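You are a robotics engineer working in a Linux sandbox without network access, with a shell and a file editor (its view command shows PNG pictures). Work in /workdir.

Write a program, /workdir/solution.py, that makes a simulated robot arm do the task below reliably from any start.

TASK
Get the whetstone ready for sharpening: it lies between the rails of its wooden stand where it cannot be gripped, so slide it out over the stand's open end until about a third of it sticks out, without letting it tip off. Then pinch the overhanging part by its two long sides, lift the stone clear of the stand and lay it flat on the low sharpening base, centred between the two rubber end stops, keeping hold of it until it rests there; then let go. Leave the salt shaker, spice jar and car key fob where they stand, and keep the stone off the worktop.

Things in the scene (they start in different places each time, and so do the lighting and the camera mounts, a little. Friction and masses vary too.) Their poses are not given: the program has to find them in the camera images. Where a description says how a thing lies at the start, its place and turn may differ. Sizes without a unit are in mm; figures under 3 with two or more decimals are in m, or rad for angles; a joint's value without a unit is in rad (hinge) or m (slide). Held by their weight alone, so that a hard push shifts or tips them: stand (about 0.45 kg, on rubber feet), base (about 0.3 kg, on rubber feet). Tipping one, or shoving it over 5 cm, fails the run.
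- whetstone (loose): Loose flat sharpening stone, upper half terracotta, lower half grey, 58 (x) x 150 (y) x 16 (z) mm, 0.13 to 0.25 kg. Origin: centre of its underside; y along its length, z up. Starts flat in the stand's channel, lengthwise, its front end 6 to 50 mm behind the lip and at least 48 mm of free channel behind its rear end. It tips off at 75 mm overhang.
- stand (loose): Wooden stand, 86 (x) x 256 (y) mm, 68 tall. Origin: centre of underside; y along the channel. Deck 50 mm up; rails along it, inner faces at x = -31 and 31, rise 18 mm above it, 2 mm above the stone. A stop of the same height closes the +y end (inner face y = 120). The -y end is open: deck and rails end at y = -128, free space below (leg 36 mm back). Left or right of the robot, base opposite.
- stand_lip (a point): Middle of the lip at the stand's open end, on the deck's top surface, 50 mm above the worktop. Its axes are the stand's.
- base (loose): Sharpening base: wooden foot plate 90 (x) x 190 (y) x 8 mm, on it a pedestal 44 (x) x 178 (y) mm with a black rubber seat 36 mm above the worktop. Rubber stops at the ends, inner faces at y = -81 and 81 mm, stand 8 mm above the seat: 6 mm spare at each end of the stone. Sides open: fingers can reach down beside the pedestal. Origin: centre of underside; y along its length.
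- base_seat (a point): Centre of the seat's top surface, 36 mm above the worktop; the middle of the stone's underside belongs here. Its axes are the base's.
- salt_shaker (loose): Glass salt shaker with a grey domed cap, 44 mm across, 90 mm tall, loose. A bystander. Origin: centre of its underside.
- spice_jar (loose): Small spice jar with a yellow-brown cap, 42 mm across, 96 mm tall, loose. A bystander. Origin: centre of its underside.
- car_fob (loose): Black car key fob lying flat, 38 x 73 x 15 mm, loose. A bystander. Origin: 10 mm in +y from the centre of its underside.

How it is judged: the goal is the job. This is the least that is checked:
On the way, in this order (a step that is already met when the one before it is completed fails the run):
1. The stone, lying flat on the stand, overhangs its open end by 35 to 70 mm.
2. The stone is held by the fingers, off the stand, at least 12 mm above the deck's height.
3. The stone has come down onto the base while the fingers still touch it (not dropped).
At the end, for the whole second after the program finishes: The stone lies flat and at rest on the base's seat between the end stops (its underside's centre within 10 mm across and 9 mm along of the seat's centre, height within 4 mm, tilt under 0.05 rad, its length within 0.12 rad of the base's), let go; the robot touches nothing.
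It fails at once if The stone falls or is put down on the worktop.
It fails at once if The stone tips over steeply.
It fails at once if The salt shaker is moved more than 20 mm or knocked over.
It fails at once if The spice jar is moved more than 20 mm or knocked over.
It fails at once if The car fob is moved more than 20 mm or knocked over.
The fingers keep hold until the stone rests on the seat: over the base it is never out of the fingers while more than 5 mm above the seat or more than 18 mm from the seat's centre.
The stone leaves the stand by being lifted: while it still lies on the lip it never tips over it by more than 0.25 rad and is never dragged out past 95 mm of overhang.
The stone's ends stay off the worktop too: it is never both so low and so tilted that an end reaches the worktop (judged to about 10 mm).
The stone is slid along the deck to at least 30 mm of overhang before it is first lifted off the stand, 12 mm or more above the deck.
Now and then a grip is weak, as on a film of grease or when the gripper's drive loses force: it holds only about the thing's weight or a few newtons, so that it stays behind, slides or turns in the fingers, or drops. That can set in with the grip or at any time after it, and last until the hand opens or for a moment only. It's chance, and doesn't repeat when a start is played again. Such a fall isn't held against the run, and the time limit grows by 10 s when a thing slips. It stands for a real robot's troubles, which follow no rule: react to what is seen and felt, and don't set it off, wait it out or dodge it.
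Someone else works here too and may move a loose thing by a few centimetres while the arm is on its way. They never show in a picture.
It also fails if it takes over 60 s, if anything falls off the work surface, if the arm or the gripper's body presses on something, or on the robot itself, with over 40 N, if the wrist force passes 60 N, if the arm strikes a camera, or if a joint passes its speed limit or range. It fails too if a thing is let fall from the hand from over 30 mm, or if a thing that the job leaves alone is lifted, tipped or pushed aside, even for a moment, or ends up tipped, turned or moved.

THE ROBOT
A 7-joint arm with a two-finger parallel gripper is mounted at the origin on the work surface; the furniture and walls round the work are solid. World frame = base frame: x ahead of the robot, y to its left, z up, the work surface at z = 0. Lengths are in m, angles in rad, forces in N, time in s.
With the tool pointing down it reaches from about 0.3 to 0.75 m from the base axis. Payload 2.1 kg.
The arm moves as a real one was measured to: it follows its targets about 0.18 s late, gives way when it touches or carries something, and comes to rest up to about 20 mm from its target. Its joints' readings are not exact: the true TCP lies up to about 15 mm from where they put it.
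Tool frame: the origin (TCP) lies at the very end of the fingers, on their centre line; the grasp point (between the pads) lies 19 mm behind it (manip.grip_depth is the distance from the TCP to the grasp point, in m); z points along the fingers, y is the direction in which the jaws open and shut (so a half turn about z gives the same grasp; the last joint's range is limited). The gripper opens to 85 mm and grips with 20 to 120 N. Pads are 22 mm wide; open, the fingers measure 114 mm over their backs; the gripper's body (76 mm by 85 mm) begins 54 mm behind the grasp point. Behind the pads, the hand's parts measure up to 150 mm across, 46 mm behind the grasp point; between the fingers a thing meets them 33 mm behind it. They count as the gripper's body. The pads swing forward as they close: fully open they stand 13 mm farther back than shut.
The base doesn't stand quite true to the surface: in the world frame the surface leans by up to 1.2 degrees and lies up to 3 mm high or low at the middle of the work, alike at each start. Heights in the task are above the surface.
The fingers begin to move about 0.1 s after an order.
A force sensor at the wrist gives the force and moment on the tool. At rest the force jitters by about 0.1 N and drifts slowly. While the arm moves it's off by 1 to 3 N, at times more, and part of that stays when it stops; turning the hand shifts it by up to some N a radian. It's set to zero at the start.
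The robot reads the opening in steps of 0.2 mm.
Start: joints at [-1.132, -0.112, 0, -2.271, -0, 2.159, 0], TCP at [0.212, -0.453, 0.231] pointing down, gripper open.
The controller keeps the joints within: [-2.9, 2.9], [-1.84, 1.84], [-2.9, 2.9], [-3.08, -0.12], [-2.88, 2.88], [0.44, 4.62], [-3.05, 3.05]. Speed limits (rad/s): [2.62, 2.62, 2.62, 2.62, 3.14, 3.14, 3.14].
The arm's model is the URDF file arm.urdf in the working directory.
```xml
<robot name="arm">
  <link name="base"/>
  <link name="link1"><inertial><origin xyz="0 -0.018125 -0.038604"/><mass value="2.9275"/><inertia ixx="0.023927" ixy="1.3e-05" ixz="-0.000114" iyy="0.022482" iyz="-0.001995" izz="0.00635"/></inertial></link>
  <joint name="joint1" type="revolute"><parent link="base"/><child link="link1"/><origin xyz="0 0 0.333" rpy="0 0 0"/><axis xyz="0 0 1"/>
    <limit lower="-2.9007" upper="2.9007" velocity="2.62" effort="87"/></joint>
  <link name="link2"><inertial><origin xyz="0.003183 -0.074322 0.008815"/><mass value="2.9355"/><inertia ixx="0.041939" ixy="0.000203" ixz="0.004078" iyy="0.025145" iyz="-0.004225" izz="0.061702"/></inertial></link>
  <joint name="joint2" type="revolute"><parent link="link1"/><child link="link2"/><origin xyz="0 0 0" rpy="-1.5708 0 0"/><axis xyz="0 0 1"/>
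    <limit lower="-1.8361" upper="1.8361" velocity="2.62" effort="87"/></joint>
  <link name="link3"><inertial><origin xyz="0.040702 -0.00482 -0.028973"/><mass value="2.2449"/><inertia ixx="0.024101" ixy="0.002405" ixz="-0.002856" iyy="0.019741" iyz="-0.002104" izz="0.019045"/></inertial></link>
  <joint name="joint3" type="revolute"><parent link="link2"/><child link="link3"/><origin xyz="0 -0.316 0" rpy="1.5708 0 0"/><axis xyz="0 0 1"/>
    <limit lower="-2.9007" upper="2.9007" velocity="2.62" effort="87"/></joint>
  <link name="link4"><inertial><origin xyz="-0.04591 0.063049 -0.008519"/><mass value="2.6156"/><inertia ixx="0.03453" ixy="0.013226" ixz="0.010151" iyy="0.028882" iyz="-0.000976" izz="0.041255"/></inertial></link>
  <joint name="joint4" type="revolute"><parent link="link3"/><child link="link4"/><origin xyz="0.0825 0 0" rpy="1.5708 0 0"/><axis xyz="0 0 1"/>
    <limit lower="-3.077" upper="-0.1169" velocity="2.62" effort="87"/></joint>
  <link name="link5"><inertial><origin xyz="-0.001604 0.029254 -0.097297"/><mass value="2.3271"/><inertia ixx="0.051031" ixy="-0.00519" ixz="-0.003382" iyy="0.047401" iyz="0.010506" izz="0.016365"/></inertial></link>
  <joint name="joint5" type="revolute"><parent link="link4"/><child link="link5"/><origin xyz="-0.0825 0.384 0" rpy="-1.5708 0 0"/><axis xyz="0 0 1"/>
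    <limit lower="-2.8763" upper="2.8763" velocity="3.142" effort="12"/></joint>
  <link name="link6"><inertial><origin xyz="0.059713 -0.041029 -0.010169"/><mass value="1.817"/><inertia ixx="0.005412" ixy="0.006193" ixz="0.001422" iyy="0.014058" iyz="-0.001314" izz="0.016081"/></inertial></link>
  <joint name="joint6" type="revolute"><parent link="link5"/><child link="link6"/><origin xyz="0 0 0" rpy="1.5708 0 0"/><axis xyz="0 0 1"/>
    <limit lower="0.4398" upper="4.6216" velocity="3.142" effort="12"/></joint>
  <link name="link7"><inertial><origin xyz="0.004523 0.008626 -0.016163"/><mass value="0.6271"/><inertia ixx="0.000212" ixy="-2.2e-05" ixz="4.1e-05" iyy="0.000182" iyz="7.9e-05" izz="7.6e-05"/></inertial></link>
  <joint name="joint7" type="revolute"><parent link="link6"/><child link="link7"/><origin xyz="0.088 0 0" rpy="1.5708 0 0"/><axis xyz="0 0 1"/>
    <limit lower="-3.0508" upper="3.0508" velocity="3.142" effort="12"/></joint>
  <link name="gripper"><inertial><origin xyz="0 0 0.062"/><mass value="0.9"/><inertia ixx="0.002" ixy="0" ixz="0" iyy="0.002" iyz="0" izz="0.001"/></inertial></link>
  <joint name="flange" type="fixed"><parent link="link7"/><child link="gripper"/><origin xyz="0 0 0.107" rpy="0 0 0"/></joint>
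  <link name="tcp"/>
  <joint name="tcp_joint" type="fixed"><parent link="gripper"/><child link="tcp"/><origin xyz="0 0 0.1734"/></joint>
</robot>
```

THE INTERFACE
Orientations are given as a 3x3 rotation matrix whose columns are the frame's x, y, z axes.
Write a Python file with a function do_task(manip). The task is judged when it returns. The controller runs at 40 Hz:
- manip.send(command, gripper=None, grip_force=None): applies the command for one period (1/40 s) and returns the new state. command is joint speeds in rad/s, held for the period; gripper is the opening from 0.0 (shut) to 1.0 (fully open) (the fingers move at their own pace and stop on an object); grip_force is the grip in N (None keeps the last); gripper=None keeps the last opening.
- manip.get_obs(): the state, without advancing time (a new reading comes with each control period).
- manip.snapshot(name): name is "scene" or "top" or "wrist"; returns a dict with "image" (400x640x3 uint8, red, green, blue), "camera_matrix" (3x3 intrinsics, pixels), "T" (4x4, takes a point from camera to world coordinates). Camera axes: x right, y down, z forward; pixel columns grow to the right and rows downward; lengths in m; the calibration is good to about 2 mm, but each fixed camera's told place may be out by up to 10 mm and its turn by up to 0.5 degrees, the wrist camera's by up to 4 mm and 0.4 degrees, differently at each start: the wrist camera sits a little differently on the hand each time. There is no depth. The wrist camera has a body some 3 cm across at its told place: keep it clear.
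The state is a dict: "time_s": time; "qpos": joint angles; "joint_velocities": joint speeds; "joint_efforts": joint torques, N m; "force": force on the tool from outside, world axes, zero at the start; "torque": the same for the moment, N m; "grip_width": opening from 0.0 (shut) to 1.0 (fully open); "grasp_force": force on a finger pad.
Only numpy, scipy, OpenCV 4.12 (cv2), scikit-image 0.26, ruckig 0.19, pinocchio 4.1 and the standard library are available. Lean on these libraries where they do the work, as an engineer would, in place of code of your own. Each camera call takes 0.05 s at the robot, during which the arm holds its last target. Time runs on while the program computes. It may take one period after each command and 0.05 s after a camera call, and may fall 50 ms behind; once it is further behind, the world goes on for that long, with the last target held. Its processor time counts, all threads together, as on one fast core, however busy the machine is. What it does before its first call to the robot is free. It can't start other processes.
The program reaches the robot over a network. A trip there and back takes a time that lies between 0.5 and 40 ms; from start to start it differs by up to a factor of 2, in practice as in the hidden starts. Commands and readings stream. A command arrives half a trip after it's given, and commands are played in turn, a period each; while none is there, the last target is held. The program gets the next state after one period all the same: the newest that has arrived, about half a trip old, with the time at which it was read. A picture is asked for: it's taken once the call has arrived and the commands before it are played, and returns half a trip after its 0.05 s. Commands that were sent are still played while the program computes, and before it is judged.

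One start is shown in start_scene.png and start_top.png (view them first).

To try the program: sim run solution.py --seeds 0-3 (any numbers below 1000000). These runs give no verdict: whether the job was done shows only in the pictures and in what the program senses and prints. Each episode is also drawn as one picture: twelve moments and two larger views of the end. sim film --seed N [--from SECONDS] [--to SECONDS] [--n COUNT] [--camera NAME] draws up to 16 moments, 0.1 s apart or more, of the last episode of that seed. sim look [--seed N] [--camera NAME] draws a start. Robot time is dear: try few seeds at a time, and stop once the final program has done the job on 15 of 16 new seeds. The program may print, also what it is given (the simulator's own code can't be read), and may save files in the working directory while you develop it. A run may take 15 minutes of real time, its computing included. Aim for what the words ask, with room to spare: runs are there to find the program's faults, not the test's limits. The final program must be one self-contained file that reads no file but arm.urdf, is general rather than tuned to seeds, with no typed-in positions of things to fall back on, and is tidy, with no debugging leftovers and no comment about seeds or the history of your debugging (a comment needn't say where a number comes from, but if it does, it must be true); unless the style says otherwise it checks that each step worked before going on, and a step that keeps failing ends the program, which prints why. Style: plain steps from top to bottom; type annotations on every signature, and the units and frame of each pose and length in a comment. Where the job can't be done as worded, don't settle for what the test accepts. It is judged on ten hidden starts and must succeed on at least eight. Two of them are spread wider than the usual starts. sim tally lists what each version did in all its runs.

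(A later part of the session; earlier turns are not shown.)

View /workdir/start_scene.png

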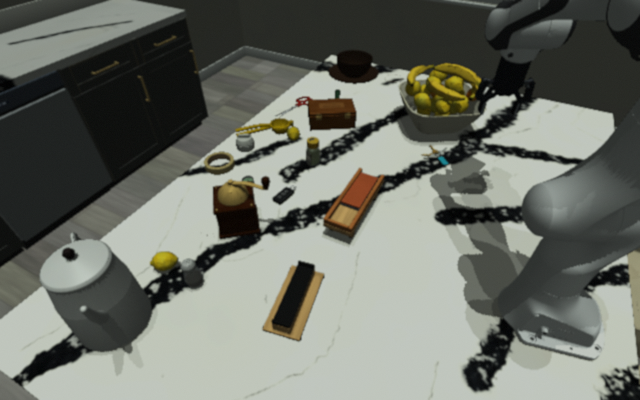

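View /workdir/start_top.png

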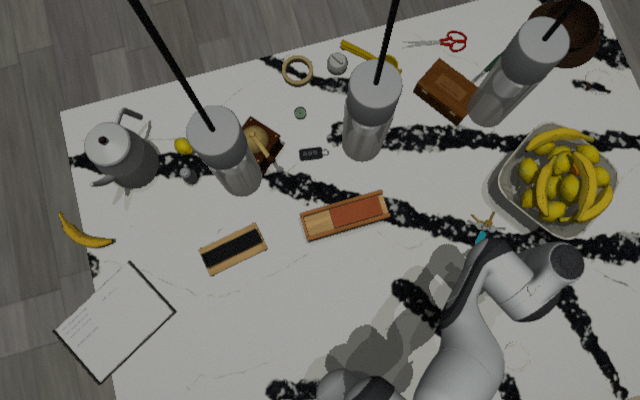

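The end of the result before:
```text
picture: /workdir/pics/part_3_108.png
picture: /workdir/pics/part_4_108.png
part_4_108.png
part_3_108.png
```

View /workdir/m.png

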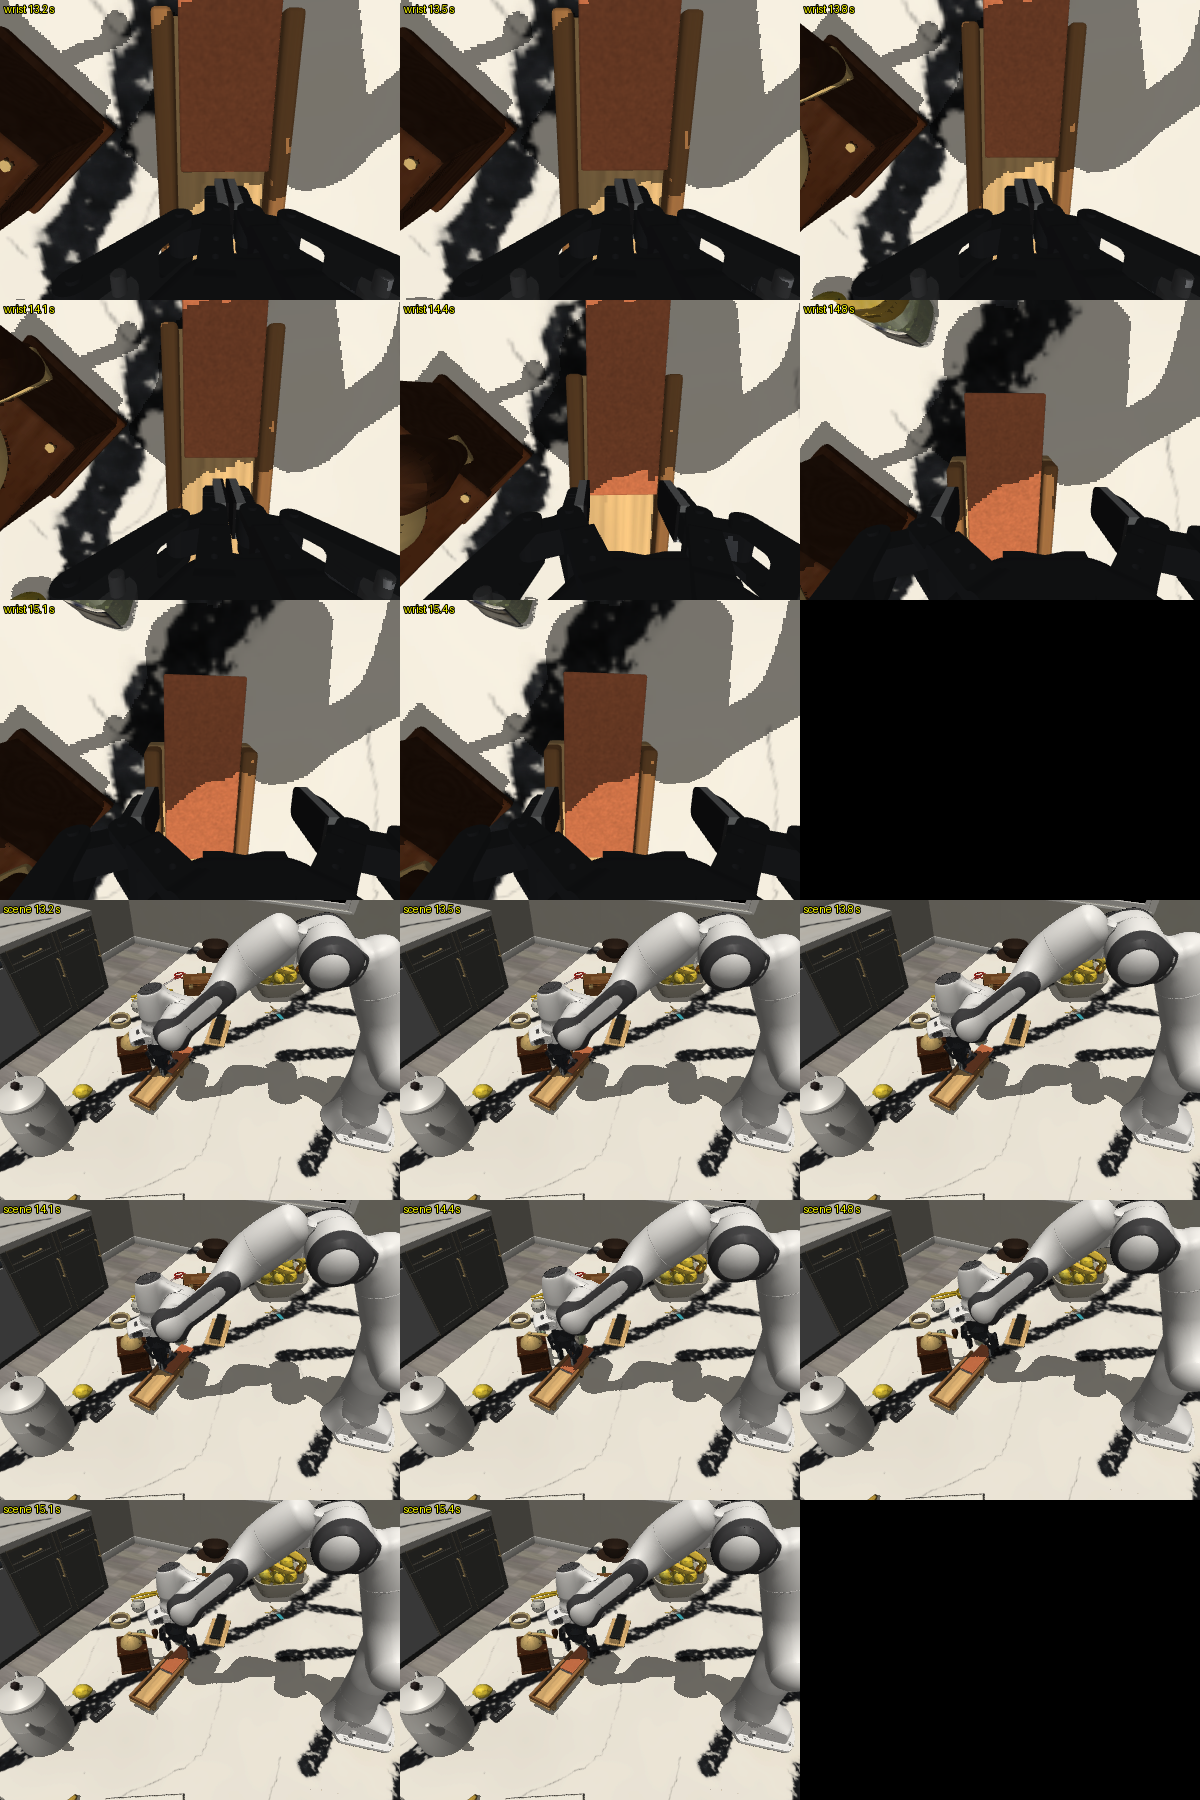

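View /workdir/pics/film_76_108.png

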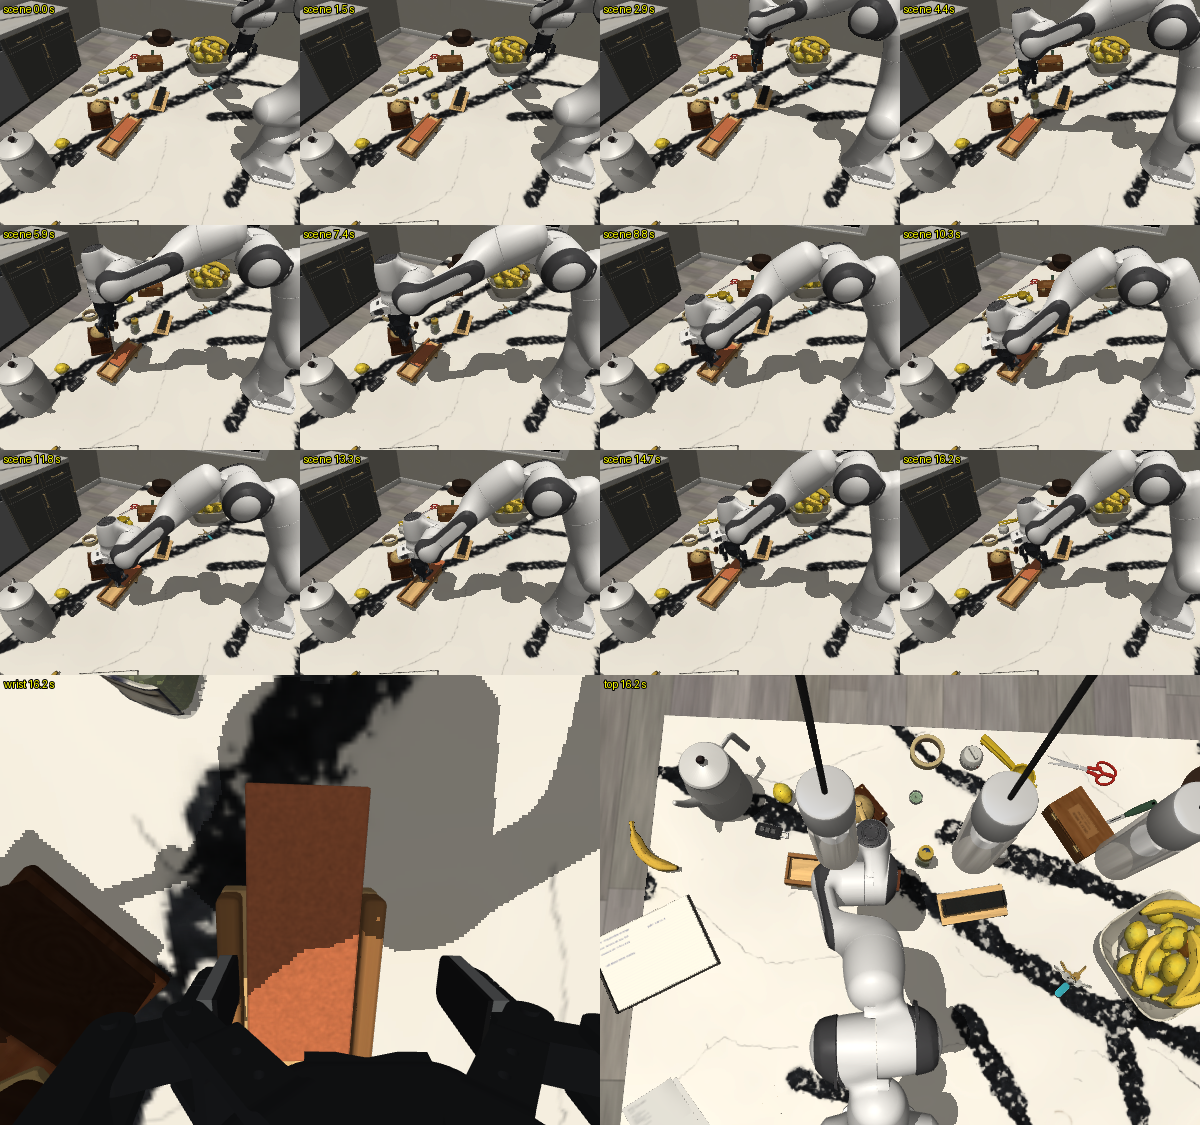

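```bash
cd /workdir && sim tally; ls -lt | head -50; ls -d */; md5sum solution.py; wc -l solution.py
```

```bash
cd /workdir && cat dev/d_task.py
```

```text
versions 1-5: 40 runs
version 6, dev/dbg.py: 3 runs, on seeds 1,5,8; peak wrist force 18 N, highest fall 0 mm, largest shift of a thing to be left alone 1 mm
version 7, dev/emu.py: 1 runs, on seeds 6; peak wrist force 9 N, highest fall 0 mm, largest shift of a thing to be left alone 1 mm
version 8, dev/emu.py: 1 runs, on seeds 10; peak wrist force 14 N, highest fall 0 mm, largest shift of a thing to be left alone 1 mm
version 9, dev/emu.py: 1 runs, on seeds 10; peak wrist force 7 N, highest fall 0 mm, largest shift of a thing to be left alone 1 mm
version 10, dev/emu.py: 1 runs, on seeds 2; peak wrist force 19 N, highest fall 16 mm, largest shift of a thing to be left alone 1 mm
version 11, dev/emu.py: 1 runs, on seeds 7; peak wrist force 8 N, highest fall 1 mm, largest shift of a thing to be left alone 1 mm
version 12, dev/emu.py: 1 runs, on seeds 2; peak wrist force 8 N, highest fall 0 mm, largest shift of a thing to be left alone 1 mm
version 13, dev/emu.py: 1 runs, on seeds 7; peak wrist force 10 N, highest fall 1 mm, largest shift of a thing to be left alone 1 mm
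version 14, dev/emu.py: 1 runs, on seeds 9; peak wrist force 10 N, highest fall 5 mm, largest shift of a thing to be left alone 1 mm
version 15, dev/dbg.py: 8 runs, on seeds 11-18; peak wrist force 14 N, highest fall 0 mm, largest shift of a thing to be left alone 1 mm
version 16, dev/emu.py: 1 runs, on seeds 2; peak wrist force 26 N, highest fall 0 mm, largest shift of a thing to be left alone 1 mm
version 17, solution.py as it stands: 16 runs, on seeds 100-115; peak wrist force 12 N, highest fall 0 mm, largest shift of a thing to be left alone 1 mm
total 9072
-rw-r--r-- 1 agent agent 1714411 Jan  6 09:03 m.png
drwxr-xr-x 2 agent agent    4096 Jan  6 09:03 pics
drwxr-xr-x 2 agent agent    4096 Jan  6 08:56 dev
-rw-r--r-- 1 agent agent   53323 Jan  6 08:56 solution.py
-rw-r--r-- 1 agent agent   16520 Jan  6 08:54 b1.txt
drwxr-xr-x 2 agent agent    4096 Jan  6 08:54 data
-rw-r--r-- 1 agent agent  571144 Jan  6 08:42 p.png
-rw-r--r-- 1 agent agent 3881571 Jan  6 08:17 m0.png
-rw-r--r-- 1 agent agent 2259967 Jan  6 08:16 m1.png
-rw-r--r-- 1 agent agent    3548 Jan  1  1970 arm.urdf
-rw-r--r-- 1 agent agent  333361 Jan  1  1970 start_scene.png
-rw-r--r-- 1 agent agent  422078 Jan  1  1970 start_top.png
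data/
dev/
pics/
2cc46c272e6d957a4bf24058bcb86967  solution.py
1048 solution.py
```

```text
# ---------------------------------------------------------------- finding the things

TRIES = 4
# Tool pointing down, jaws across a thing's length, wrist camera towards the thing's -y end.
HAND_DOWN = turn(z=np.pi / 2) @ turn(x=np.pi)
HALF_TURN = turn(z=np.pi)
SURVEY_HEIGHT = 0.23  # m, TCP above the kitchen's clutter
SURVEY_REACH = 0.73  # m from the robot's axis
NEARBY_TURNS = np.arange(-0.35, 0.36, 0.05)  # rad
LOOSE_DOUBT = (0.02, 0.02, 0.012, 0.012, 0.01, 0.1)  # m and rad, see fit()
SHIFTED_DOUBT = (0.02, 0.02, 0.003, 0.003, 0.002, 0.1)
CLOSE_DOUBT = (0.008, 0.008, 0.002, 0.002, 0.002, 0.008)
MOVED = 0.012  # m; a thing found this far from where it was has been moved


def find_roughly(robot: Robot, pattern: Pattern, name: str) -> Array:
    """Pose of a thing from the fixed cameras, anywhere within the arm's reach ahead."""
    views = [robot.look("top"), robot.look("scene")]
    pose, score = search(views, pattern, shift(x=0.45), 0.5, np.arange(-np.pi, np.pi, 0.1), cell=0.005)
    note("rough", name, pose, score)
    if score < 0.02:
        raise StepFailed(f"the {name} is not in sight")
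    return pose


def look_across(robot: Robot, thing: Array) -> View:
    """Take a wrist picture from above a pose, with its y axis across the picture."""
    frame = levelled(thing)
    if frame[:2, 0] @ frame[:2, 3] < 0:
        frame = frame @ HALF_TURN
    goal = frame @ shift(0.04, 0.017) @ turn(x=np.pi)
    goal[:2, 3] *= min(1.0, SURVEY_REACH / np.linalg.norm(goal[:2, 3]))
    goal[2, 3] = SURVEY_HEIGHT
    robot.rise_to(SURVEY_HEIGHT - 0.02)
    robot.fingers = 1.0
    robot.go(goal, within=0.006)
    return robot.look()


def measure_base(view: View, base: Array, doubt: Sequence[float],
                 others: Sequence[Placed] = ()) -> tuple[Array, bool]:
    """The base's pose, looked for around its last one, and whether the picture bears it out."""
    rough, score = search([view], BASE_PATTERN, base, 0.07, NEARBY_TURNS, blockers=others)
    found, agreement = fit([view], BASE, rough, doubt, others)
    note("base", found, score, agreement, view=view, scene=[(BASE, found), *others])
    return (found, True) if score > 0.02 and agreement > 0.5 else (base, False)


def survey_base(robot: Robot, base: Array) -> Array:
    """The base's pose, measured from above its rough pose."""
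    for _ in range(TRIES):
        base, sure = measure_base(look_across(robot, base), base, LOOSE_DOUBT)
        if sure:
            return base
        base = find_roughly(robot, BASE_PATTERN, "base")
    raise StepFailed("the base cannot be made out from above")


def stone_in_channel(view: View, stand: Array) -> Array:
    """The stone's likeliest pose in the stand's frame: it is the reddest stretch of the channel."""
    along = np.arange(-0.23, STOP_Y - 0.008, 0.001)  # m, stand's frame
    x, y = np.meshgrid(np.linspace(-0.018, 0.018, 7), along)
    pixels = view.project(apply(stand, np.dstack([x, y, np.full_like(x, DECK_Z + STONE_HEIGHT)])))
    seen = view.contains(pixels, 0) & np.isinf(view.cast(pixels.reshape(-1, 2), [])[1]).reshape(x.shape)
    redness = sample(view.chroma, pixels).sum(axis=2)
    evidence = np.clip(redness - np.percentile(redness * seen, 90) + 0.25, -0.1, 0.1) * seen
    totals = np.convolve(evidence.sum(axis=1), np.ones(round(STONE_LENGTH / 0.001)), "valid")
    return shift(0.0, along[np.argmax(totals)] + STONE_LENGTH / 2, DECK_Z)


def measure_stand(view: View, stand: Array, doubt: Sequence[float]) -> tuple[Array, Array, bool]:
    """Poses of the stand and of the stone in its channel, and whether the picture bears them out."""
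    first, _ = fit([view], STAND, stand, doubt, [(STONE, stand @ stone_in_channel(view, stand))], (12, 6, 3))
    stone, stone_agreement = fit([view], STONE, first @ stone_in_channel(view, first),
                                 (0.001, 0.005, 0.0003, 0.0003, 0.0003, 0.005), [(STAND, first)], (5, 3))
    found, agreement = fit([view], STAND, first, np.array(doubt) / 4, [(STONE, stone)], (3,))
    note("stand", found, agreement, relative(found, stone), stone_agreement, overhang(found, stone), view=view, scene=[(STAND, found), (STONE, stone)])
    return found, stone, min(agreement, stone_agreement) > 0.35


def survey_stand(robot: Robot, stand: Array, turns: Array) -> tuple[Array, Array]:
    """Poses of the stand and the stone, measured from above the stand's rough pose.

    turns (rad) are the turns from that pose that the stand may have."""
    for _ in range(TRIES):
        view = look_across(robot, stand)
        rough, score = search([view], STAND_PATTERN, levelled(stand), 0.08, turns)
        note("survey stand", rough, score)
        if score < 0.15:
            stand = find_roughly(robot, STAND_PATTERN, "stand")
            continue
        stand, stone, sure = measure_stand(view, rough, LOOSE_DOUBT)
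        if sure:
            return stand, stone
    raise StepFailed("the stand and the stone cannot be made out from above")


def survey_stone(robot: Robot, stand: Array, base: Array, stone: Array) -> Array:
    """The pose of the stone, which was let go or lost near the given pose."""
    for _ in range(TRIES):
        first = look_across(robot, stone)
        plane = levelled(stone)
        plane[2, 3] = base[2, 3] + 0.03
        stone, score = search([first], STONE_PATTERN, plane, 0.15, np.arange(-np.pi / 2, np.pi / 2, 0.06), 0.004)
        note("survey stone", stone, score)
        if score < 0.15:
            stone = find_roughly(robot, STONE_PATTERN, "stone")
            continue

        # It may lie flat on anything or lean on it; a second picture from one side tells which.
        beside = max((stone @ shift(y=side) for side in (-0.05, 0.05)), key=lambda pose: gap(pose, plane)[0])
        views = [first, look_across(robot, beside)]
        cover = red_cover(views[1])
        fits = [fit(views, STONE, stone @ shift(z=height - 0.03) @ turn(x=lean), (0.02, 0.02, 0.01, 0.1, 0.02, 0.1),
                    [(STAND, stand), (BASE, base)], (12, 6, 3))
                for height, lean in ((0.0, 0.0), (DECK_Z + 0.002, 0.0), (RAIL_Z, 0.0), (0.03, -0.4), (0.03, 0.4))]
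        found, agreement = max(fits, key=lambda result: cover(result[0]) * (1 + result[1]))
        note("stone", found, [(round(f[1], 2), round(cover(f[0]))) for f in fits], view=views[1], scene=[(STONE, found)])
        if agreement > 0.4:
            return found
    raise StepFailed("the stone cannot be made out; it may lie on its side or upside down")


def overhang(stand: Array, stone: Array) -> float:
    """How far the stone sticks out over the lip, m."""
    return LIP_Y + STONE_LENGTH / 2 - relative(stand, stone)[1, 3]


def in_channel(stand: Array, stone: Array) -> bool:
    """Whether the stone lies flat on the stand's deck."""
    inside = relative(stand, stone)
    x, y, z = inside[:3, 3]  # m, stand's frame
    return abs(x) < 0.012 and LIP_Y < y < STOP_Y and abs(z - DECK_Z) < 0.007 and abs(inside[1, 1]) > np.cos(0.09)


def seated(robot: Robot, base: Array) -> bool:
    """Look whether the stone lies on the seat, in line with it and between the end stops."""
    view = look_across(robot, base)
    base, _ = fit([view], BASE, base, CLOSE_DOUBT, [(STONE, base @ shift(z=SEAT_Z))])
    seat = base @ shift(z=SEAT_Z)
    stone, agreement = fit([view], STONE, seat, (0.01, 0.01, 0.001, 0.002, 0.002, 0.05), [(BASE, base)])
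    across, along, _ = relative(seat, stone)[:3, 3]  # m
    note("seated?", relative(seat, stone), agreement, view=view, scene=[(BASE, base), (STONE, stone)])
    print(f"The stone is seen {1000 * across:.1f} mm across and {1000 * along:.1f} mm along from the seat's centre.")
    return agreement > 0.5 and abs(across) < 0.006 and abs(along) < 0.0055 and gap(seat, stone)[1] < 0.07


# ---------------------------------------------------------------- sliding the stone out

OVERHANG, LEAST_OVERHANG = 0.055, 0.046  # m
ABOVE_RAILS = RAIL_Z + 0.025  # m, stand's frame
TOUCH = 5.0  # N


def stone_at_overhang(stand: Array) -> Array:
    """The stone's pose once it has been slid out."""
    return stand @ shift(y=LIP_Y + STONE_LENGTH / 2 - OVERHANG, z=DECK_Z)


def pinch_offset(from_end: float, below: float = 0.015) -> Array:
    """TCP pose, stone's frame, for a pinch from_end m from the -y end and below m under the underside."""
    return shift(y=from_end - STONE_LENGTH / 2, z=-below) @ HAND_DOWN


def offset_at_lip(stand: Array, stone: Array) -> Array:
    """TCP pose, stone's frame, for pinching the overhang with the pads just clear of the lip."""
    return pinch_offset(min(overhang(stand, stone) - PAD_WIDTH / 2 - 0.007, 0.042))


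def go_above(robot: Robot, goal: Array) -> None:
    """Take the TCP to the goal, crossing over at its present height if that is much higher."""
    drop = robot.tool()[2, 3] - goal[2, 3]
    if drop > 0.03:
        robot.go(shift(z=drop) @ goal, within=0.03)
    robot.go(goal)


def push_stone(robot: Robot, stand: Array, stone: Array) -> Optional[Array]:
    """Put the shut fingers into the channel behind the stone and push it out to the overhang.

    Returns the stone's expected pose, or None if things were not where they had been seen."""
    rear = relative(stand, stone)[1, 3] + STONE_LENGTH / 2  # m, stand's frame
    clearance = min(0.013, (STOP_Y - rear - PAD_WIDTH) / 2)  # m between the fingers and the stone
    if clearance < 0.003:
        raise StepFailed("there is no room for the fingers behind the stone")
    entry = shift(y=rear + clearance + PAD_WIDTH / 2)  # stand's frame
    distance = clearance + OVERHANG - overhang(stand, stone)  # m
    robot.rise_to(stand[2, 3] + ABOVE_RAILS)
    robot.fingers = 0.0
    go_above(robot, stand @ entry @ shift(z=ABOVE_RAILS) @ HAND_DOWN)

    # From here only the rails and the stone's rear end show; that end fixes the place along them.
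    close, seen, sure = measure_stand(robot.look(), stand, CLOSE_DOUBT)
    close = close @ shift(y=relative(close, seen)[1, 3] - relative(stand, stone)[1, 3])
    if not sure or gap(close @ entry, stand @ entry)[0] > MOVED:
        return None
    robot.go(close @ entry @ shift(z=RAIL_Z + 0.008) @ HAND_DOWN, SLOW)

    # Feel for the deck, then push a little above it.
    robot.move(close @ entry @ shift(z=DECK_Z - 0.010) @ HAND_DOWN, 1.5 * CREEP, TOUCH)
    deck = relative(close, robot.tool())[2, 3]  # m, stand's frame
    note("deck", deck)
    if not -0.008 < deck - DECK_Z < 0.011:
        return None
    start = close @ entry @ shift(z=deck + 0.006)
    robot.go(start @ HAND_DOWN, SLOW)
    note("last look", stone_in_channel(robot.look(), close), relative(stand, stone))
    if gap(stone_in_channel(robot.look(), close), relative(stand, stone))[0] > 0.008:
        return None
    free = robot.move(start @ shift(y=-distance) @ HAND_DOWN, SLOW, force_limit=8.0)
    note("pushed", free, relative(close, robot.tool()))
    robot.go(robot.tool() @ shift(x=0.005, z=-0.004), SLOW, within=0.004)
    return stone_at_overhang(close) if free else None


def look_at_lip(robot: Robot, stand: Array, stone: Array) -> Optional[tuple[Array, Array]]:
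    """Hold the open hand over the overhang and measure stand and stone; None if they have moved."""
    robot.rise_to(stand[2, 3] + ABOVE_RAILS)
    robot.fingers = 1.0
    go_above(robot, stone @ offset_at_lip(stand, stone) @ shift(x=0.025, z=-0.055))
    close, seen, sure = measure_stand(robot.look(), stand, CLOSE_DOUBT)
    return (close, seen) if sure and gap(close, stand)[0] < MOVED else None


def slide_out(robot: Robot, stand: Array, stone: Optional[Array]) -> tuple[Array, Array]:
    """Bring the stone to its overhang, given the rough poses (the stone's, if it is known).

    Returns the stand's and the stone's poses as seen from close by."""
    turns = np.r_[NEARBY_TURNS, NEARBY_TURNS + np.pi] if stone is None else NEARBY_TURNS
    measured = None
    if stone is not None and overhang(stand, stone) >= LEAST_OVERHANG:
        measured = look_at_lip(robot, stand, stone)
    for _ in range(TRIES + 1):
        stand, stone = measured or survey_stand(robot, stand, turns)
        if overhang(stand, stone) < LEAST_OVERHANG:
            stone = push_stone(robot, stand, stone)
        elif measured:
            print(f"The stone overhangs by {1000 * overhang(stand, stone):.0f} mm.")
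            return measured
        measured = None if stone is None else look_at_lip(robot, stand, stone)
    raise StepFailed("the stone could not be slid out")


# ---------------------------------------------------------------- holding the stone

STONE_WEIGHT = 1.9  # N, typical
CARRY_Z = 0.090  # m, the stone's underside above the worktop: the fingertips then clear the rails
HOVER = END_STOP_Z + 0.012  # m, the same just before it is lowered on to the seat
SLACK = 0.006  # m; a stone that stops higher than this above its place is not lying on it
REAR_END = shift(y=STONE_LENGTH / 2)  # stone's frame


class Slipped(Exception):
    """The stone has moved in the fingers or left them."""


@dataclass
class Hold:
    """How the stone sits in the fingers."""
    level: Array  # its pose in the tool frame, were it not drooping
    droop: float  # rad by which its far end has swung down about the pads
    front_row: float  # pixel row at which the wrist camera sees its near end

    def stone(self, droop: Optional[float] = None) -> Array:
        """The stone's pose in the tool frame, at the present or the given droop (rad)."""
        pads = self.level[2, 3] - STONE_HEIGHT / 2  # m, tool frame
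        return shift(z=pads) @ turn(y=-(self.droop if droop is None else droop)) @ shift(z=-pads) @ self.level

    def tool_for(self, place: Array, droop: Optional[float] = None) -> Array:
        """TCP pose that has the stone's lower far edge where it would be with the stone at place."""
        droop = self.droop if droop is None else droop
        stone = place @ REAR_END @ turn(x=-droop) @ np.linalg.inv(REAR_END)
        return stone @ np.linalg.inv(self.stone(droop))


def front_row(view: View) -> float:
    """Pixel row at which the stone's red, followed up from between the fingers, comes to an end."""
    column, _ = view.project(apply(view.hand[1], np.array([0.0, 0.0, -0.03]))).astype(int)
    redness = view.chroma[:290, column - 20:column + 20].sum(axis=2).mean(axis=1)
    row = int(np.max(np.nonzero(redness < 0.55)[0], initial=0))
    return float(np.interp(0.55, redness[row:row + 2], np.arange(290)[row:row + 2]))


def has_stone(robot: Robot) -> bool:
    """Whether the fingers press on something as wide as the stone."""
    return abs(robot.opening() - STONE_WIDTH) < 0.008 and robot.state["grasp_force"] > 0.2


def pinch(robot: Robot, stone: Array, offset: Array, others: Sequence[Placed]) -> Optional[Hold]:
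    """Grip the stone with the TCP at an offset (stone's frame). None, with the hand open, on a miss."""
    go_above(robot, stone @ offset @ shift(z=-0.04))
    seen, agreement = fit([robot.look()], STONE, stone, (0.008, 0.008, 0.002, 0.002, 0.002, 0.015), others)
    note("above pinch", agreement, relative(stone, seen))
    if agreement < 0.35 or gap(seen, stone)[0] > MOVED or not robot.move(seen @ offset, SLOW, TOUCH):
        return None
    along, _, down = relative(robot.tool(), seen)[:3, 3]  # m, tool frame
    robot.set_fingers(0.0)

    # The pads square the stone up; just how far along and how high it sits is measured.
    view = robot.look()
    squared = robot.tool() @ shift(along, 0.0, down) @ np.linalg.inv(HAND_DOWN)
    seen, agreement = fit([view], STONE, squared, (0.001, 0.003, 0.001, 1e-4, 1e-4, 0.002), others)
    note("held", relative(robot.tool(), seen), agreement, front_row(view), robot.state["force"], robot.state["grasp_force"], view=view, scene=[(STONE, seen)])
    if not has_stone(robot) or agreement < 0.3:
        robot.set_fingers(1.0)
        return None
    robot.load = STONE_WEIGHT
    return Hold(relative(robot.tool(), seen), 0.0, front_row(view))


def pinch_where_it_lies(robot: Robot, stand: Array, base: Array, stone: Array) -> Optional[Hold]:
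    """Grip a stone that is out of the stand's channel, near its higher end if it leans."""
    lean = stone[2, 1]  # rise of the +y end per m
    if lean > 0.1 or (lean > -0.1 and stone[:3, 1] @ stand[:3, 1] < 0):
        stone = stone @ HALF_TURN
    if tilt(relative(base, stone)) < 0.05:
        stone = base @ levelled(relative(base, stone))

    # The fingertips stay just above the worktop, or above the rails if the stone lies on those.
    spot = stone @ shift(y=0.038 - STONE_LENGTH / 2)
    height = relative(base, spot)[2, 3]  # m, of the underside
    if np.all(np.abs(relative(stand, spot)[:2, 3]) < (0.07, 0.14)) and height > DECK_Z:
        height -= RAIL_Z
    offset = pinch_offset(0.038, float(np.clip(height - 0.012, -0.001, 0.015)))
    return pinch(robot, stone, offset, [(STAND, stand), (BASE, base)])


def unmoved(robot: Robot, hold: Hold, view: View) -> bool:
    """Whether the stone still sits in the fingers as it did."""
    return has_stone(robot) and abs(front_row(view) - hold.front_row) < 2.2


def lifts_firmly(robot: Robot, hold: Hold) -> bool:
    """Raise the hand a little and tell whether the stone comes along in a firm grip."""
    def weak() -> bool:
        return robot.state["grasp_force"] < FIRM_GRIP / 2

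    robot.move(shift(z=0.018) @ robot.tool(), SLOW, 2 * TOUCH, 0.003, alarm=weak)
    view = robot.look()
    note("lift", front_row(view), robot.opening(), robot.state["grasp_force"], robot.state["force"], view=view, scene=[(STONE, robot.tool() @ hold.stone())])
    return unmoved(robot, hold, view) and not weak()


def carry(robot: Robot, hold: Hold, goal: Array, speed: float, within: float = 0.003) -> View:
    """Take the TCP to the goal (speed in m/s, within in m) and a wrist picture there.

    It stops to look whenever something is felt, and raises Slipped if the stone has moved."""
    def alarm() -> bool:
        return robot.jolt > 0.25 or robot.state["grasp_force"] < squeeze / 2

    for _ in range(2 * TRIES):
        # Long crossings keep away from the far side of the worktop, where tall things stand.
        start, squeeze = robot.tool(), robot.state["grasp_force"]
        bow = np.clip((start[0, 3] + goal[0, 3]) / 2 - 0.57, 0.0, 0.2 * abs(goal[1, 3] - start[1, 3]))
        arrived = robot.move(goal, speed, TOUCH + 2, within, bow, alarm)
        view = robot.look()
        note("carry", arrived, front_row(view), robot.opening(), robot.state["grasp_force"], robot.state["force"], view=view, scene=[(STONE, robot.tool() @ hold.stone())])
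        if not unmoved(robot, hold, view):
            raise Slipped
        if arrived:
            return view
    raise StepFailed("the stone keeps running into something")


def measure_slip(robot: Robot, hold: Hold) -> Hold:
    """How the stone sits in the fingers now that it may have swung down or slid along."""
    view = robot.look()
    if unmoved(robot, hold, view) or not has_stone(robot):
        return hold
    cover, tool, row = red_cover(view), robot.tool(), front_row(view)
    best = max((Hold(shift(x=slide) @ hold.level, droop, row)
                for droop in np.arange(0.0, 1.25, 0.03) for slide in np.arange(-0.018, 0.035, 0.0015)),
               key=lambda candidate: cover(tool @ candidate.stone()))
    print(f"The stone has slipped in the fingers and droops by {best.droop:.2f} rad.")
    note("slip", best.droop, best.level, cover(tool @ best.stone()), tool @ best.stone() @ REAR_END, view=view, scene=[(STONE, robot.tool() @ best.stone())])
    return best


def set_down(robot: Robot, hold: Hold, place: Array, slack: float) -> bool:
    """Lower the stone on to a place (its pose there) and let go once it is within slack m of lying.

    Returns False if it was lost on the way, or if it is still held because something is under it.
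    A drooping stone is landed on its low end and swung flat about that, turning between the pads."""
    if hold.droop > 0:
        droops = np.linspace(hold.droop, 0.0, 2 + int(hold.droop / 0.35))[:-1]
        swing = [hold.tool_for(place @ shift(y=-0.016 * np.sin(droop)), droop) for droop in droops]
        over = shift(z=robot.tool()[2, 3] - swing[0][2, 3]) @ swing[0]
        for index, pose in enumerate([over, *swing, hold.tool_for(place @ shift(z=0.010), 0.0)]):
            if index == 2:
                robot.ease_grip()
            robot.move(pose, 1.3 * SLOW, 2 * TOUCH, 0.005, alarm=lambda: not has_stone(robot))
            note("arc", index, robot.state["force"], robot.state["grasp_force"])
            if not has_stone(robot):
                return False
    for _ in range(2):
        robot.move(hold.tool_for(place @ shift(z=-0.008), 0.0), CREEP, TOUCH)
        note("down", relative(place, robot.tool() @ hold.level), robot.state["force"], robot.state["torque"])
        if relative(place, robot.tool() @ hold.level)[2, 3] < slack:
            let_go(robot)
            return True
        robot.ease_grip()  # lets a slight droop straighten out
    robot.set_fingers(0.0)
    return False


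def let_go(robot: Robot) -> None:
    """Open the hand just wide enough to come clear of the stone."""
    robot.load = 0.0
    robot.set_fingers((STONE_WIDTH + 0.016) / MAX_OPENING)


def lay_on_base(robot: Robot, hold: Hold, base: Array, slack: float) -> tuple[Array, bool]:
    """Carry the stone to the base and lay it on the seat (slack in m, see set_down).

    Returns the base's pose and whether the stone was let go there."""
    # Stopping short of the seat leaves the base's near half in view in front of the stone.
    stand_off = shift(y=0.045, z=CARRY_Z)  # base's frame
    for _ in range(TRIES + 1):
        view = carry(robot, hold, hold.tool_for(base @ stand_off), CARRY)
        aimed_at = base
        base, sure = measure_base(view, base, SHIFTED_DOUBT, [(STONE, robot.tool() @ hold.stone())])
        if not sure:
            stand_off = stand_off @ shift(y=-0.01, z=0.03)
        if not sure or gap(base, aimed_at)[0] > MOVED:
            continue

        # Just above the seat, the near end stop and the stone's end show side by side.
        view = carry(robot, hold, hold.tool_for(base @ shift(z=HOVER)), 2 * SLOW, within=0.0015)
        held = [(STONE, robot.tool() @ hold.stone())]
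        close, agreement = fit([view], BASE, base, CLOSE_DOUBT, held)
        note("hover", close, agreement, view=view, scene=[(BASE, close), *held])
        if agreement < 0.75:
            base, _ = measure_base(view, base, SHIFTED_DOUBT, held)
        if agreement > 0.3 and gap(base, close)[0] < MOVED:
            return close, set_down(robot, hold, close @ shift(z=SEAT_Z), slack)
    raise StepFailed("the base cannot be made out past the stone")


def glimpse_base(robot: Robot, stone: Array, base: Array) -> Array:
    """The base's pose, seen past the held stone (at a pose) without moving the arm."""
    if relative(base, stone)[1, 3] > 0:
        view = robot.look()
    else:  # the stone hides the base from the wrist, but serves to correct the scene camera's place
        view = robot.look("scene")
        seen, _ = fit([view], STONE[:1], stone, (0.008, 0.008, 0.008, 1e-4, 1e-4, 1e-4))
        view.camera[:3, 3] += stone[:3, 3] - seen[:3, 3]
    return measure_base(view, base, (0.02, 0.02, 0.001, 0.001, 0.001, 0.1), [(STONE, stone)])[0]


def refuge(stone: Array, stand: Array, base: Array) -> Optional[Array]:
    """Where to lay a stone (at a pose) for a new grip: on what its low end is on, or None if that hangs free."""
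    end = stone @ REAR_END
    on_stand, on_base = relative(stand, end)[:3, 3], relative(base, end)[:3, 3]  # m
    if abs(on_stand[0]) < 0.06 and LIP_Y < on_stand[1] < 0.2 and on_stand[2] > DECK_Z / 2:
        return stone_at_overhang(stand)
    if abs(on_base[0]) < 0.04 and -0.09 < on_base[1] < 0.16 and on_base[2] > SEAT_Z / 2:
        return base @ shift(z=SEAT_Z)
    if on_base[2] > 0.02:
        return None

    # That end is down on the worktop: draw it towards the robot until the fingers have room.
    place = base @ shift(z=-on_base[2]) @ levelled(relative(base, end)) @ np.linalg.inv(REAR_END)
    while any(np.all(np.abs(relative(thing, place)[:2, 3]) < room)
              for thing, room in ((stand, (0.115, 0.22)), (base, (0.115, 0.19)))):
        place = shift(x=-0.01) @ place
    return place


def deliver(robot: Robot, hold: Hold, stand: Array, base: Array) -> tuple[Array, Array]:
    """Take the gripped stone to the base or, if the grip gives way, to where it can be gripped anew.

    Returns the base's pose and roughly the stone's, with the hand open."""
    if base[:3, 1] @ robot.tool()[:3, 0] < 0:
        base = base @ HALF_TURN
    slack = SLACK
    for _ in range(TRIES):
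        if has_stone(robot) and not lifts_firmly(robot, hold):
            print("The grip is weak.")
            hold = measure_slip(robot, hold)
            stone = robot.tool() @ hold.stone()
            if gap(stone, base)[0] < 0.2:
                base = glimpse_base(robot, stone, base)
            place = refuge(stone, stand, base)
            note("refuge", place)
            # On the worktop the fingertips, which reach below the stone, come down before it is flat.
            if has_stone(robot) and place is not None:
                on_worktop = relative(base, place)[2, 3] < SEAT_Z / 2
                if set_down(robot, hold, place, 0.016 if on_worktop else SLACK):
                    return base, place
        if not has_stone(robot):
            print("The stone has left the fingers.")
            let_go(robot)
            return base, robot.tool() @ hold.stone()
        try:
            end = relative(base, robot.tool() @ hold.stone() @ REAR_END)  # base's frame
            raised = base @ shift(z=max(0.0, CARRY_Z - end[2, 3])) @ levelled(end) @ np.linalg.inv(REAR_END)
            carry(robot, hold, hold.tool_for(raised), 2 * SLOW, within=0.01)
            base, done = lay_on_base(robot, hold, base, slack)
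            if done:
                return base, base @ shift(z=SEAT_Z)
            slack = 0.025  # m; if it is borne that high again when aimed anew, it has sunk in the fingers
        except Slipped:
            hold = measure_slip(robot, hold)
    raise StepFailed("the stone could not be laid down")


# ---------------------------------------------------------------- the job

def do_job(robot: Robot) -> None:
    """Slide the stone out, then grip it and take it to the base until it is seen to lie on the seat."""
    robot.look()
    stand = find_roughly(robot, STAND_PATTERN, "stand")
    base = survey_base(robot, find_roughly(robot, BASE_PATTERN, "base"))
    stone = None
    for _ in range(TRIES + 2):
        if stone is None or in_channel(stand, stone):
            stand, stone = slide_out(robot, stand, stone)
            hold = pinch(robot, stone, offset_at_lip(stand, stone), [(STAND, stand)])
        else:
            hold = pinch_where_it_lies(robot, stand, base, stone)
        if hold is not None:
            base, stone = deliver(robot, hold, stand, base)
            if gap(base @ shift(z=SEAT_Z), stone)[0] < MOVED and seated(robot, base):
                return
        if not in_channel(stand, stone):
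            stone = survey_stone(robot, stand, base, stone)
    raise StepFailed("the stone is still not on the seat")


def do_task(manip: Any) -> None:
    """Entry point: does the job, or prints why it could not."""
    try:
        do_job(Robot(manip))
        print("The stone lies on the seat.")
    except StepFailed as reason:
        print(f"Stopped: {reason}.")
```

```bash
cd /workdir && ls -lt pics | head -30; python3 -c "
import cv2,glob
for f in sorted(glob.glob('pics/*100*')): print(f, cv2.imread(f).shape)"
```

```text
total 47672
-rw-r--r-- 1 agent agent 534318 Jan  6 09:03 part_4_108.png
-rw-r--r-- 1 agent agent 517062 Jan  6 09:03 part_3_108.png
-rw-r--r-- 1 agent agent 722725 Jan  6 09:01 film_76_115.png
-rw-r--r-- 1 agent agent 762687 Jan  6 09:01 film_76_114.png
-rw-r--r-- 1 agent agent 777706 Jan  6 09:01 film_76_113.png
-rw-r--r-- 1 agent agent 804517 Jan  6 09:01 film_76_112.png
-rw-r--r-- 1 agent agent 796792 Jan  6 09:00 film_76_111.png
-rw-r--r-- 1 agent agent 756490 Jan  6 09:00 film_76_110.png
-rw-r--r-- 1 agent agent 754432 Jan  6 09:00 film_76_109.png
-rw-r--r-- 1 agent agent 804077 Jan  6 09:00 film_76_108.png
-rw-r--r-- 1 agent agent 750118 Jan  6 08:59 film_68_107.png
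-rw-r--r-- 1 agent agent 886158 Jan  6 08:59 film_68_106.png
-rw-r--r-- 1 agent agent 755481 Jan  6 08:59 film_68_105.png
-rw-r--r-- 1 agent agent 792333 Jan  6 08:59 film_68_104.png
-rw-r--r-- 1 agent agent 685398 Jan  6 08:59 film_68_103.png
-rw-r--r-- 1 agent agent 755030 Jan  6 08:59 film_68_102.png
-rw-r--r-- 1 agent agent 800208 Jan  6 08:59 film_68_101.png
-rw-r--r-- 1 agent agent 874714 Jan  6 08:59 film_68_100.png
-rw-r--r-- 1 agent agent 834134 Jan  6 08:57 film_60_2.png
-rw-r--r-- 1 agent agent 779638 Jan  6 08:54 film_59_18.png
-rw-r--r-- 1 agent agent 782343 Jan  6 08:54 film_59_17.png
-rw-r--r-- 1 agent agent 765238 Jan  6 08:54 film_59_16.png
-rw-r--r-- 1 agent agent 789596 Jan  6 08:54 film_59_15.png
-rw-r--r-- 1 agent agent 834683 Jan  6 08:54 film_59_14.png
-rw-r--r-- 1 agent agent 802544 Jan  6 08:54 film_59_13.png
-rw-r--r-- 1 agent agent 725141 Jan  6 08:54 film_59_12.png
-rw-r--r-- 1 agent agent 887991 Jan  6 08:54 film_59_11.png
-rw-r--r-- 1 agent agent 384571 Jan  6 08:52 part_2_9.png
-rw-r--r-- 1 agent agent 697886 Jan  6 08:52 film_51_9.png
pics/film_68_100.png (1125, 1200, 3)
```

View /workdir/pics/film_68_100.png

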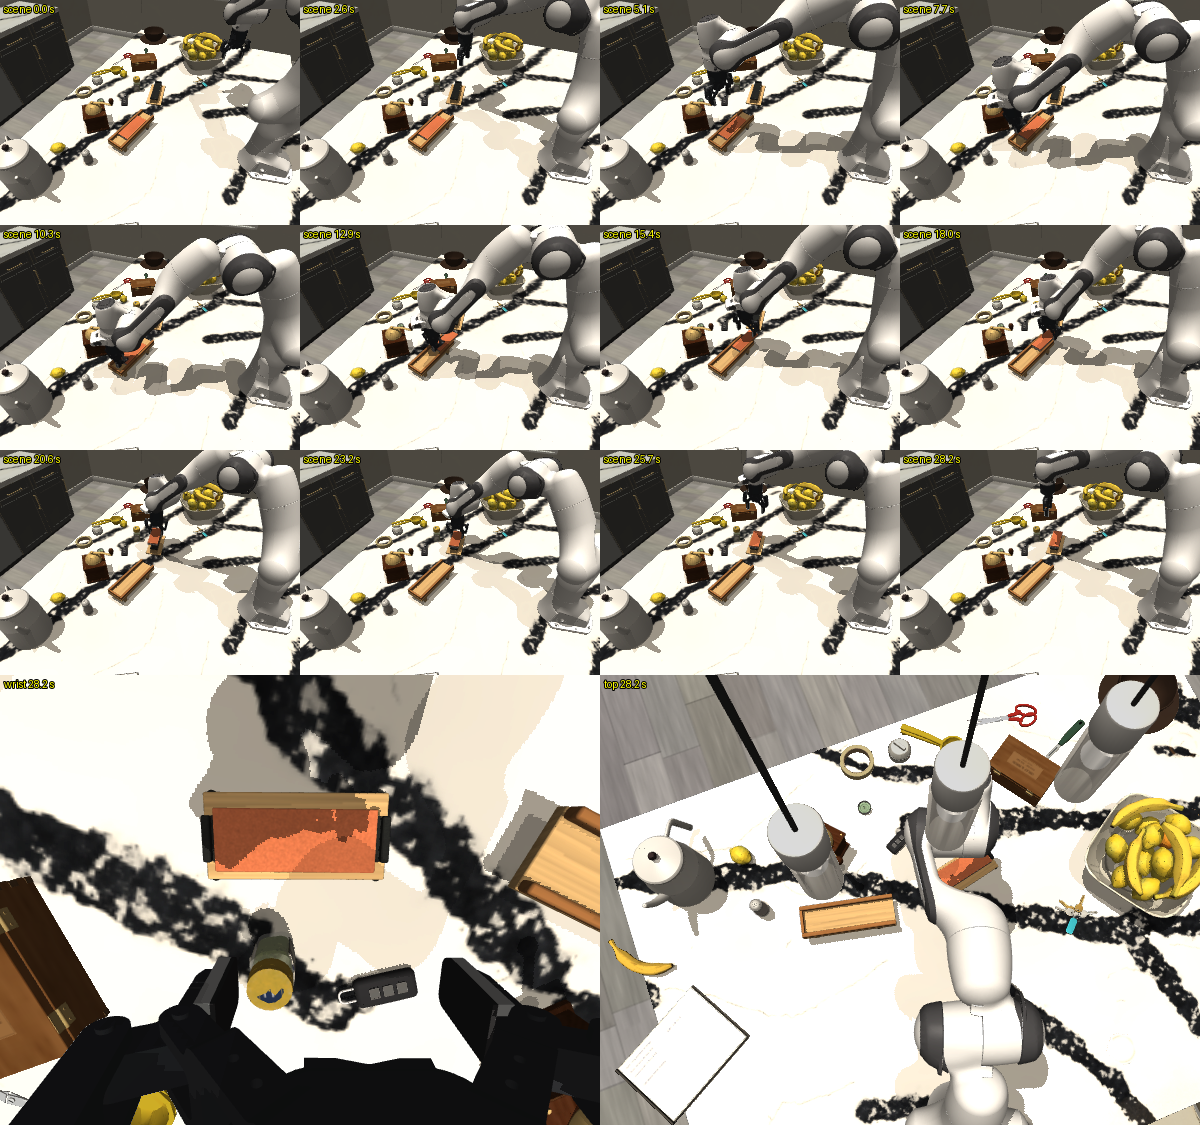

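```bash
cd /workdir && python3 -c "
import cv2,glob,numpy as np
t=[]
for s in range(100,116):
    im=cv2.imread(glob.glob(f'pics/film_*_{s}.png')[0])[675:1025,70:530].copy()
    cv2.putText(im,str(s),(5,30),0,1,(255,0,0),2); t.append(im)
cv2.imwrite('m.png',np.vstack([np.hstack(t[i:i+4]) for i in range(0,16,4)]))"
```

View /workdir/m.png

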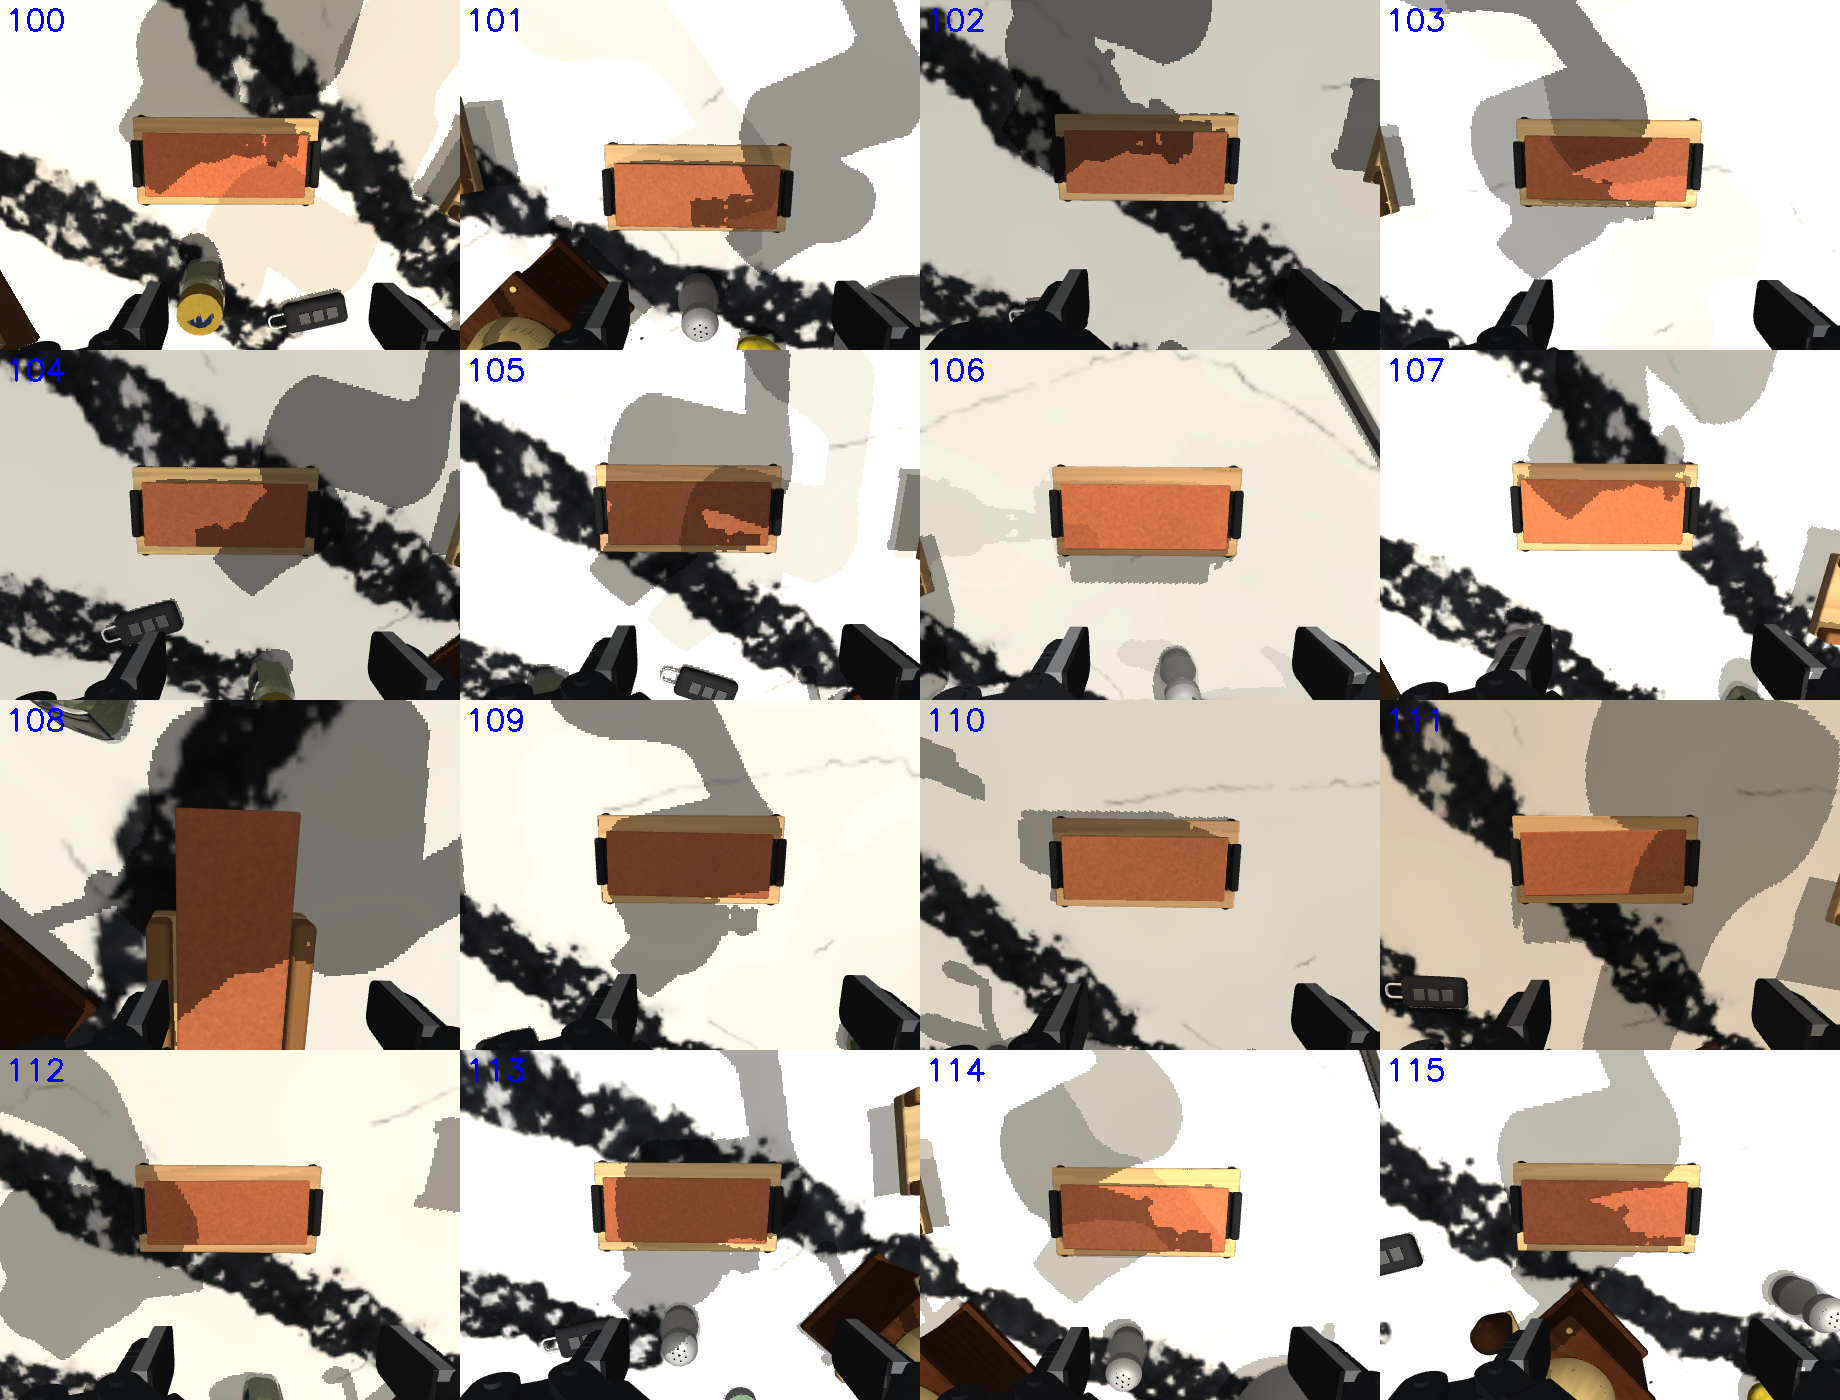

